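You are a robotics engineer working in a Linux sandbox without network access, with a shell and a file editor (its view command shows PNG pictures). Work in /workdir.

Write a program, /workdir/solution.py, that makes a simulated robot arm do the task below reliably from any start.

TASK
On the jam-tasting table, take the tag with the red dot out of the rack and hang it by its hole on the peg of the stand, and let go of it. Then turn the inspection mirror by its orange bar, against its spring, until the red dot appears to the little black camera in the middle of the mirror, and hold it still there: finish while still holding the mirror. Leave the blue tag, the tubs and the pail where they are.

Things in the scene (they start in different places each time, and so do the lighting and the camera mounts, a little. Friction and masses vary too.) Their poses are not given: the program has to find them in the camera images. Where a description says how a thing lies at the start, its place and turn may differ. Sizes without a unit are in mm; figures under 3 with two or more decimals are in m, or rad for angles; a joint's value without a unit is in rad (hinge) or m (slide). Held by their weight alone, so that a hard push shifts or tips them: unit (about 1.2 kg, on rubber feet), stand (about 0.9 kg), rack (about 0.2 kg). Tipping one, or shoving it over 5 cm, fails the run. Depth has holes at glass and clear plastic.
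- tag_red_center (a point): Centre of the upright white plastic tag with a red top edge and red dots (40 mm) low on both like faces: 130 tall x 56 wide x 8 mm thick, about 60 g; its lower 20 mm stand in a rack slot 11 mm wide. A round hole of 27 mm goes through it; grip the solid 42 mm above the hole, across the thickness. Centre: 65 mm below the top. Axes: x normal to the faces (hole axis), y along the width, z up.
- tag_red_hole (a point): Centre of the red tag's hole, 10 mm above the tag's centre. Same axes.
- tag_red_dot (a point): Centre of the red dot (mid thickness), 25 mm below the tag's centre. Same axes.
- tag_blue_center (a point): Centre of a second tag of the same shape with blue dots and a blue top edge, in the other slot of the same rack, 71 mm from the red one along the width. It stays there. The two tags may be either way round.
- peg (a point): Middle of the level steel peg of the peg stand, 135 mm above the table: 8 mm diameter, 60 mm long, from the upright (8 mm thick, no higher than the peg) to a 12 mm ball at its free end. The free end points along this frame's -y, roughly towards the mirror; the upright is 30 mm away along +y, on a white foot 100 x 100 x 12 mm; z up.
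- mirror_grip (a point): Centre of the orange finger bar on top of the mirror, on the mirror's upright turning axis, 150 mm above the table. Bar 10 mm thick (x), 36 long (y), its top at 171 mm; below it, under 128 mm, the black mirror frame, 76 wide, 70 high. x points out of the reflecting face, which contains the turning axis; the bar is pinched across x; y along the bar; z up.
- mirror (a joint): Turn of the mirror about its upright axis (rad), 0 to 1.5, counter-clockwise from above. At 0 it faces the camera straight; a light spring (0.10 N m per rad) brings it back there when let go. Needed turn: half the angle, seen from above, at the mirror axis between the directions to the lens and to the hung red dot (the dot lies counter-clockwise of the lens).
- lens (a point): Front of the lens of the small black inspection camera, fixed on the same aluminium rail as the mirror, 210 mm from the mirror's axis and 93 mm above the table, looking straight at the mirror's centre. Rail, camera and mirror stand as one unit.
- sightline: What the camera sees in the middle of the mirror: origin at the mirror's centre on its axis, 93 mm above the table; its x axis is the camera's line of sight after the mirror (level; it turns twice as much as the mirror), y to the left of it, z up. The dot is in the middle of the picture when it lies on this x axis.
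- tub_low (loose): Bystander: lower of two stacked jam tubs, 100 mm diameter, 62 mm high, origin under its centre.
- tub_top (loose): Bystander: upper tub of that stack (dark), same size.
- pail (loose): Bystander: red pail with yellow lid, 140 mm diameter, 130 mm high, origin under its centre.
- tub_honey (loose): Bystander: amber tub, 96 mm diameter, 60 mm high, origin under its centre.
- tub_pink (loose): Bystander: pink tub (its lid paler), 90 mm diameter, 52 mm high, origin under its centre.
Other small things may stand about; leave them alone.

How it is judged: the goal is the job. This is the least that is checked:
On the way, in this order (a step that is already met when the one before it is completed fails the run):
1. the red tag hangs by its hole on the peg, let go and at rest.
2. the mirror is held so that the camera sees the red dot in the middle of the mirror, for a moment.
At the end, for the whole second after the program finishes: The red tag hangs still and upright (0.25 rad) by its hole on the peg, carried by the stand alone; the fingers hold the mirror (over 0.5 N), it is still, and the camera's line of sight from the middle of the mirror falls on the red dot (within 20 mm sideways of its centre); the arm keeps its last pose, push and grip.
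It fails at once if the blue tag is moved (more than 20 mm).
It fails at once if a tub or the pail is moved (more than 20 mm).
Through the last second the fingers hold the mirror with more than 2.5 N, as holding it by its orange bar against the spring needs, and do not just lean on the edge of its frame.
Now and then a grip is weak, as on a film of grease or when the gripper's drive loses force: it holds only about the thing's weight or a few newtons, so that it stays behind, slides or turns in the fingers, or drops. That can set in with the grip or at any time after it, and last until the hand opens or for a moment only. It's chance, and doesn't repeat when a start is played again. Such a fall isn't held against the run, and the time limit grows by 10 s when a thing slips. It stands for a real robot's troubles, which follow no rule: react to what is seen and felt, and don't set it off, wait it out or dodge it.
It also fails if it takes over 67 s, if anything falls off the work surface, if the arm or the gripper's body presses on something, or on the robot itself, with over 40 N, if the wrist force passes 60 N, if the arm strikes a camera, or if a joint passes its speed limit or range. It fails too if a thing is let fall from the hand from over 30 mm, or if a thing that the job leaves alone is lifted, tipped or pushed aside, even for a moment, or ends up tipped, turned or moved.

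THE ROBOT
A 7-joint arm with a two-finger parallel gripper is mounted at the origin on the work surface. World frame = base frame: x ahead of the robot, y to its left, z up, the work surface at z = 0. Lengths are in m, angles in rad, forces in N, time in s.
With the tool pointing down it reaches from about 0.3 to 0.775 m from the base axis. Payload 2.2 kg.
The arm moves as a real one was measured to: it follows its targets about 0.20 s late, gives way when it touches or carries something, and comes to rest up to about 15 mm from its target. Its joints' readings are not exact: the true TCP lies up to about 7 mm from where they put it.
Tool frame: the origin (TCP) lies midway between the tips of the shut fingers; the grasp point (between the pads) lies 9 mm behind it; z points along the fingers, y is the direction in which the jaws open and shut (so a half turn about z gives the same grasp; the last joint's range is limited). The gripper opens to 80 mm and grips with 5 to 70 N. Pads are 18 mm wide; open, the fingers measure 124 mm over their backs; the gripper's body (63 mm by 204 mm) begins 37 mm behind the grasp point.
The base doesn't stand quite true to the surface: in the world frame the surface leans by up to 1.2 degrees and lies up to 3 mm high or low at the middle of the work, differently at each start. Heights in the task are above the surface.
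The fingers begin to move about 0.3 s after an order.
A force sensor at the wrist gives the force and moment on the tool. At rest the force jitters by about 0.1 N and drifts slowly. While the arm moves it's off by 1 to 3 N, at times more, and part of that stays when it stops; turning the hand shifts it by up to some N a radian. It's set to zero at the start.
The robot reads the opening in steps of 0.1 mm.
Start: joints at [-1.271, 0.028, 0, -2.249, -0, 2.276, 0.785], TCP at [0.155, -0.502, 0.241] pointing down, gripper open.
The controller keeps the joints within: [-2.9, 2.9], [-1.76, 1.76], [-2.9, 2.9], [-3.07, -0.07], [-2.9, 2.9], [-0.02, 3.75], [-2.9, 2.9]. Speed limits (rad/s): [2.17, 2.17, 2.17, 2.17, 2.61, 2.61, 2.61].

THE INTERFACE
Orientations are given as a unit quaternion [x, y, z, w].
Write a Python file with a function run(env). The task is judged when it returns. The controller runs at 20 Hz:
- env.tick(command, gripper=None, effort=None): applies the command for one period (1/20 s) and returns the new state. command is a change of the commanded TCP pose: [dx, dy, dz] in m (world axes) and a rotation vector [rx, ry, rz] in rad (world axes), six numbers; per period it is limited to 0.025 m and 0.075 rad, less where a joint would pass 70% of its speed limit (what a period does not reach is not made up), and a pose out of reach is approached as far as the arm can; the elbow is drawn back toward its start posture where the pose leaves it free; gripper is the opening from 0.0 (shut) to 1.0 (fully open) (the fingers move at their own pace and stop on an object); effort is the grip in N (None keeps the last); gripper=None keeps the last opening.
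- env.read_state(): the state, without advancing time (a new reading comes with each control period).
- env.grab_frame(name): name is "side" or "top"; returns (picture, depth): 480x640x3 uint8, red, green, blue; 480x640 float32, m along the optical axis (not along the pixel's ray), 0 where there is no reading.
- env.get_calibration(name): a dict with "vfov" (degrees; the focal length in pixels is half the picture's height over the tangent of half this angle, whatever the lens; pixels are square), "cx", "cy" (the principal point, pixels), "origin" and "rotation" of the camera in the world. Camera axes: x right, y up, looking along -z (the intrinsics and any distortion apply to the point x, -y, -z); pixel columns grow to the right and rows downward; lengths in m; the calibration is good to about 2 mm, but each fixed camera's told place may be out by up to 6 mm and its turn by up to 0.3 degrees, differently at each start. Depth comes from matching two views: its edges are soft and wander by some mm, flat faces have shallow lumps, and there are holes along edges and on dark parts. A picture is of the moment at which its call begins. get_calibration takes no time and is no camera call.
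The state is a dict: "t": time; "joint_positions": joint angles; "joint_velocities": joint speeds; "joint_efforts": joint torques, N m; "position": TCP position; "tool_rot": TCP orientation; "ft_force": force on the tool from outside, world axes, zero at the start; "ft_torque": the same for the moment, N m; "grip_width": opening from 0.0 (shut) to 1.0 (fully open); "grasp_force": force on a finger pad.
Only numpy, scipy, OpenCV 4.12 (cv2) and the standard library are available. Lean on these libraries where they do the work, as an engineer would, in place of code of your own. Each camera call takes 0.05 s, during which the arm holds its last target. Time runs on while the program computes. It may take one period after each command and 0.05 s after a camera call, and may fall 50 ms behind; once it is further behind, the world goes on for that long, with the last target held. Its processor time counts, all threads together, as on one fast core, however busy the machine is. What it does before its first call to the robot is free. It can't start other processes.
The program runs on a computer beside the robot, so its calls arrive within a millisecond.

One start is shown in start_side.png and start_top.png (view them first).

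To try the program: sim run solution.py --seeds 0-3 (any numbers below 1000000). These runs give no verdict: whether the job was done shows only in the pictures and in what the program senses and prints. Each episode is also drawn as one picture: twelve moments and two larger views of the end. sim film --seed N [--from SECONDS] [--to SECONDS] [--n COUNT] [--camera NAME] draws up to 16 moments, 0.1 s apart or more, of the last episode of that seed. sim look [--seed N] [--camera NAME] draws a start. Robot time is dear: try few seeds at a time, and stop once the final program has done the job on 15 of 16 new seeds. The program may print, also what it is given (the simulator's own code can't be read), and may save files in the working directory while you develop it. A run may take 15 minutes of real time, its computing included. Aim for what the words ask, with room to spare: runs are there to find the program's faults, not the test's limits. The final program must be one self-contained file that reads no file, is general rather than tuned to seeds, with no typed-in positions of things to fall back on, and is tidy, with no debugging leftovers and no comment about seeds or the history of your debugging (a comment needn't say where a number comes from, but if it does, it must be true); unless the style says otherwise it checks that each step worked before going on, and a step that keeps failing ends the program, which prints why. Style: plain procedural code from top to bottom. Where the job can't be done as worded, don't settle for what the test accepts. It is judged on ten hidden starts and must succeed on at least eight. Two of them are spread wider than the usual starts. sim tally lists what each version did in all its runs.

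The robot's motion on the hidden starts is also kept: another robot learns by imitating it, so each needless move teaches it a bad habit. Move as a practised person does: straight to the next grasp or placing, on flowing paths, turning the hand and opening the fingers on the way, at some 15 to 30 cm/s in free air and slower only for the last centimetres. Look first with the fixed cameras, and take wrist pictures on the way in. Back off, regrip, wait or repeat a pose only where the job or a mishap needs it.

View /workdir/start_side.png

View /workdir/start_top.png

```bash
cd /workdir; ls -la; sim --help; sim run --help; sim look --help; sim film --help; nproc; python3 -c "import numpy, scipy, cv2; print(numpy.__version__, scipy.__version__)"; python3 -c "import matplotlib"
```

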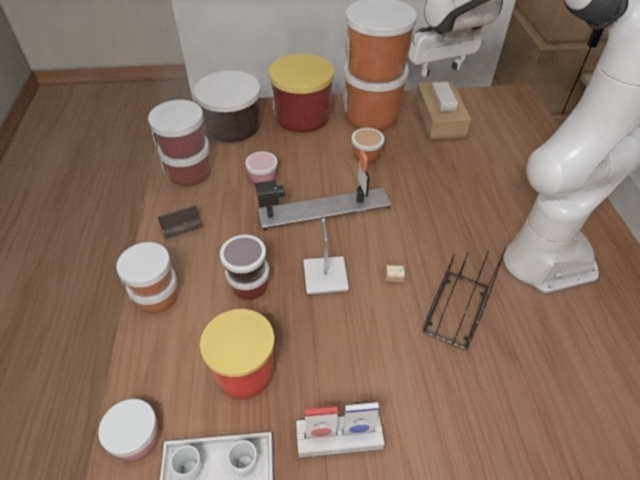

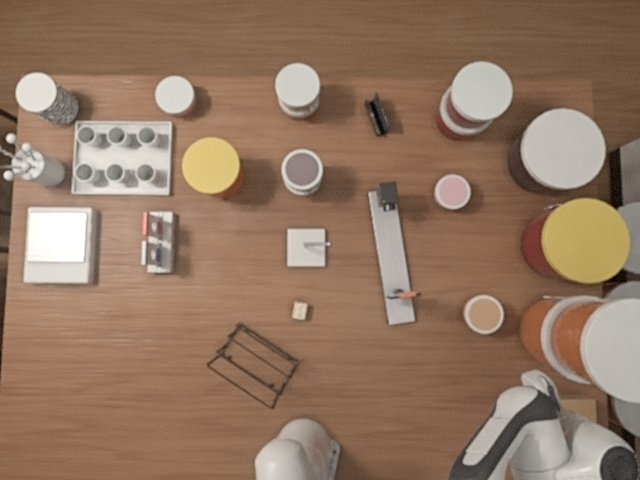

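```text
total 796
drwxr-xr-x  3 agent agent   4096 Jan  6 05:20 .
drwxr-xr-x 23 root  root    4096 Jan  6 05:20 ..
drwxr-xr-x  2 agent agent   4096 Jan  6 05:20 pics
-rw-r--r--  1 agent agent 378983 Jan  1  1970 start_side.png
-rw-r--r--  1 agent agent 419288 Jan  1  1970 start_top.png
usage: sim [-h] {run,look,film,tally} ...

positional arguments:
  {run,look,film,tally}

options:
  -h, --help            show this help message and exit
usage: sim run [-h] [--seeds SEEDS] [--film] program

positional arguments:
  program

options:
  -h, --help     show this help message and exit
  --seeds SEEDS
  --film
usage: sim look [-h] [--seed SEED] [--camera CAMERA]

options:
  -h, --help       show this help message and exit
  --seed SEED
  --camera CAMERA
usage: sim film [-h] [--seed SEED] [--from START] [--to STOP] [--n N]
                [--camera CAMERA]

options:
  -h, --help       show this help message and exit
  --seed SEED
  --from START
  --to STOP
  --n N
  --camera CAMERA
4
2.3.5 1.16.1
Traceback (most recent call last):
  File "<string>", line 1, in <module>
    import matplotlib
ModuleNotFoundError: No module named 'matplotlib'
```

```bash
cd /workdir; mkdir -p dev data; cat > dev/cap.py <<'E'
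import numpy as np, pickle, time, os
def run(env):
    d={'state':env.read_state()}
    for n in ('side','top'):
        d[n]=[env.grab_frame(n) for _ in range(4)]
        d['cal_'+n]=env.get_calibration(n)
    k=len(os.listdir('/workdir/data'))
    pickle.dump(d,open('/workdir/data/cap%d_%d.pkl'%(k,os.getpid()),'wb'))
    print(k,os.getpid(),d['state'],d['cal_side'],d['cal_top'], [a for a in dir(env) if a[0]!='_'])
E
time sim run dev/cap.py --seeds 0-0; ls data pics; sim tally
```

```text
seed 0: ran (1.7 s)
  peaks (forces smoothed over 0.04 s; joint_speed as a share of its limit): {'wrist_N': 0.06, 'joint_speed': 0.0}
  printed:
    0 882 {'t': 0.0, 'joint_positions': array([-1.27104426e+00,  2.78716230e-02,  1.42637104e-04, -2.24812767e+00,
           -1.65517221e-08,  2.27622794e+00,  7.85439044e-01]), 'joint_velocities': array([-0.00171106, -0.00072997, -0.00115518, -0.00016725,  0.0005253 ,
            0.00262501,  0.00055377]), 'joint_efforts': array([-1.17063670e-01, -2.87465997e+01, -5.86919682e-02,  2.09238943e+01,
            4.80089376e-01,  2.26893670e+00,  2.45846386e-03]), 'position': array([ 0.15515713, -0.50176683,  0.24131604]), 'tool_rot': array([ 8.04791710e-01, -5.93557319e-01,  9.31866232e-05,  6.62601156e-05]), 'ft_force': array([0., 0., 0.]), 'ft_torque': array([-0.00375669, -0.00242997, -0.00565066]), 'grasp_force': 0.0, 'grip_width': 0.9994285714285713} {'vfov': 51.579801346061664, 'cx': 319.5399372266861, 'cy': 238.1945759989287, 'origin': array([0.59358068, 0.71616378, 0.96167029]), 'rotation': array([0.01445207, 0.35669058, 0.93398687, 0.01521471])} {'vfov': 53.876175995991794, 'cx': 323.7368654517819, 'cy': 237.05233371164337, 'origin': array([ 0.42307486, -0.05430435,  1.24746919]), 'rotation': array([-0.04238336,  0.03625175,  0.70877108, -0.70323042])} ['MotionError', 'get_calibration', 'grab_frame', 'read_state', 'tick']
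1 run
data:
cap0_882.pkl

pics:
version 1, dev/cap.py: 1 runs, on seeds 0; peak wrist force 0 N, highest fall 0 mm, largest shift of a thing to be left alone 0 mm
The program as it stands hasn't run.

real	0m5.364s
user	0m0.023s
sys	0m0.010s
```

```bash
cd /workdir; sed -i 's/print(k.*/print(k)/' dev/cap.py; time sim run dev/cap.py --seeds 1-7 | grep -v peaks; ls data pics
cat > dev/mont.py <<'E'
import pickle,glob,cv2,numpy as np
fs=sorted(glob.glob('data/cap*.pkl'))
for n in ('side','top'):
    ims=[pickle.load(open(f,'rb'))[n][0][0][:,:,::-1] for f in fs]
    while len(ims)%3: ims.append(ims[0]*0)
    cv2.imwrite(f'pics/m_{n}.png',np.vstack([np.hstack(ims[i:i+3]) for i in range(0,len(ims),3)]))
E
python3 dev/mont.py
```

```text
seed 1: ran (1.7 s)
  printed:
    2
seed 2: ran (1.7 s)
  printed:
    1
seed 3: ran (1.7 s)
  printed:
    4
seed 4: ran (1.7 s)
  printed:
    3
seed 5: ran (1.7 s)
  printed:
    5
seed 6: ran (1.7 s)
  printed:
    6
seed 7: ran (1.7 s)
  printed:
    7
7 run
data:
cap0_882.pkl
cap1_1275.pkl
cap2_1271.pkl
cap3_1279.pkl
cap4_1276.pkl
cap5_2730.pkl
cap6_2732.pkl
cap7_2736.pkl

pics:

real	0m13.161s
user	0m0.031s
sys	0m0.011s
```

View /workdir/pics/m_side.png

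View /workdir/pics/m_top.png

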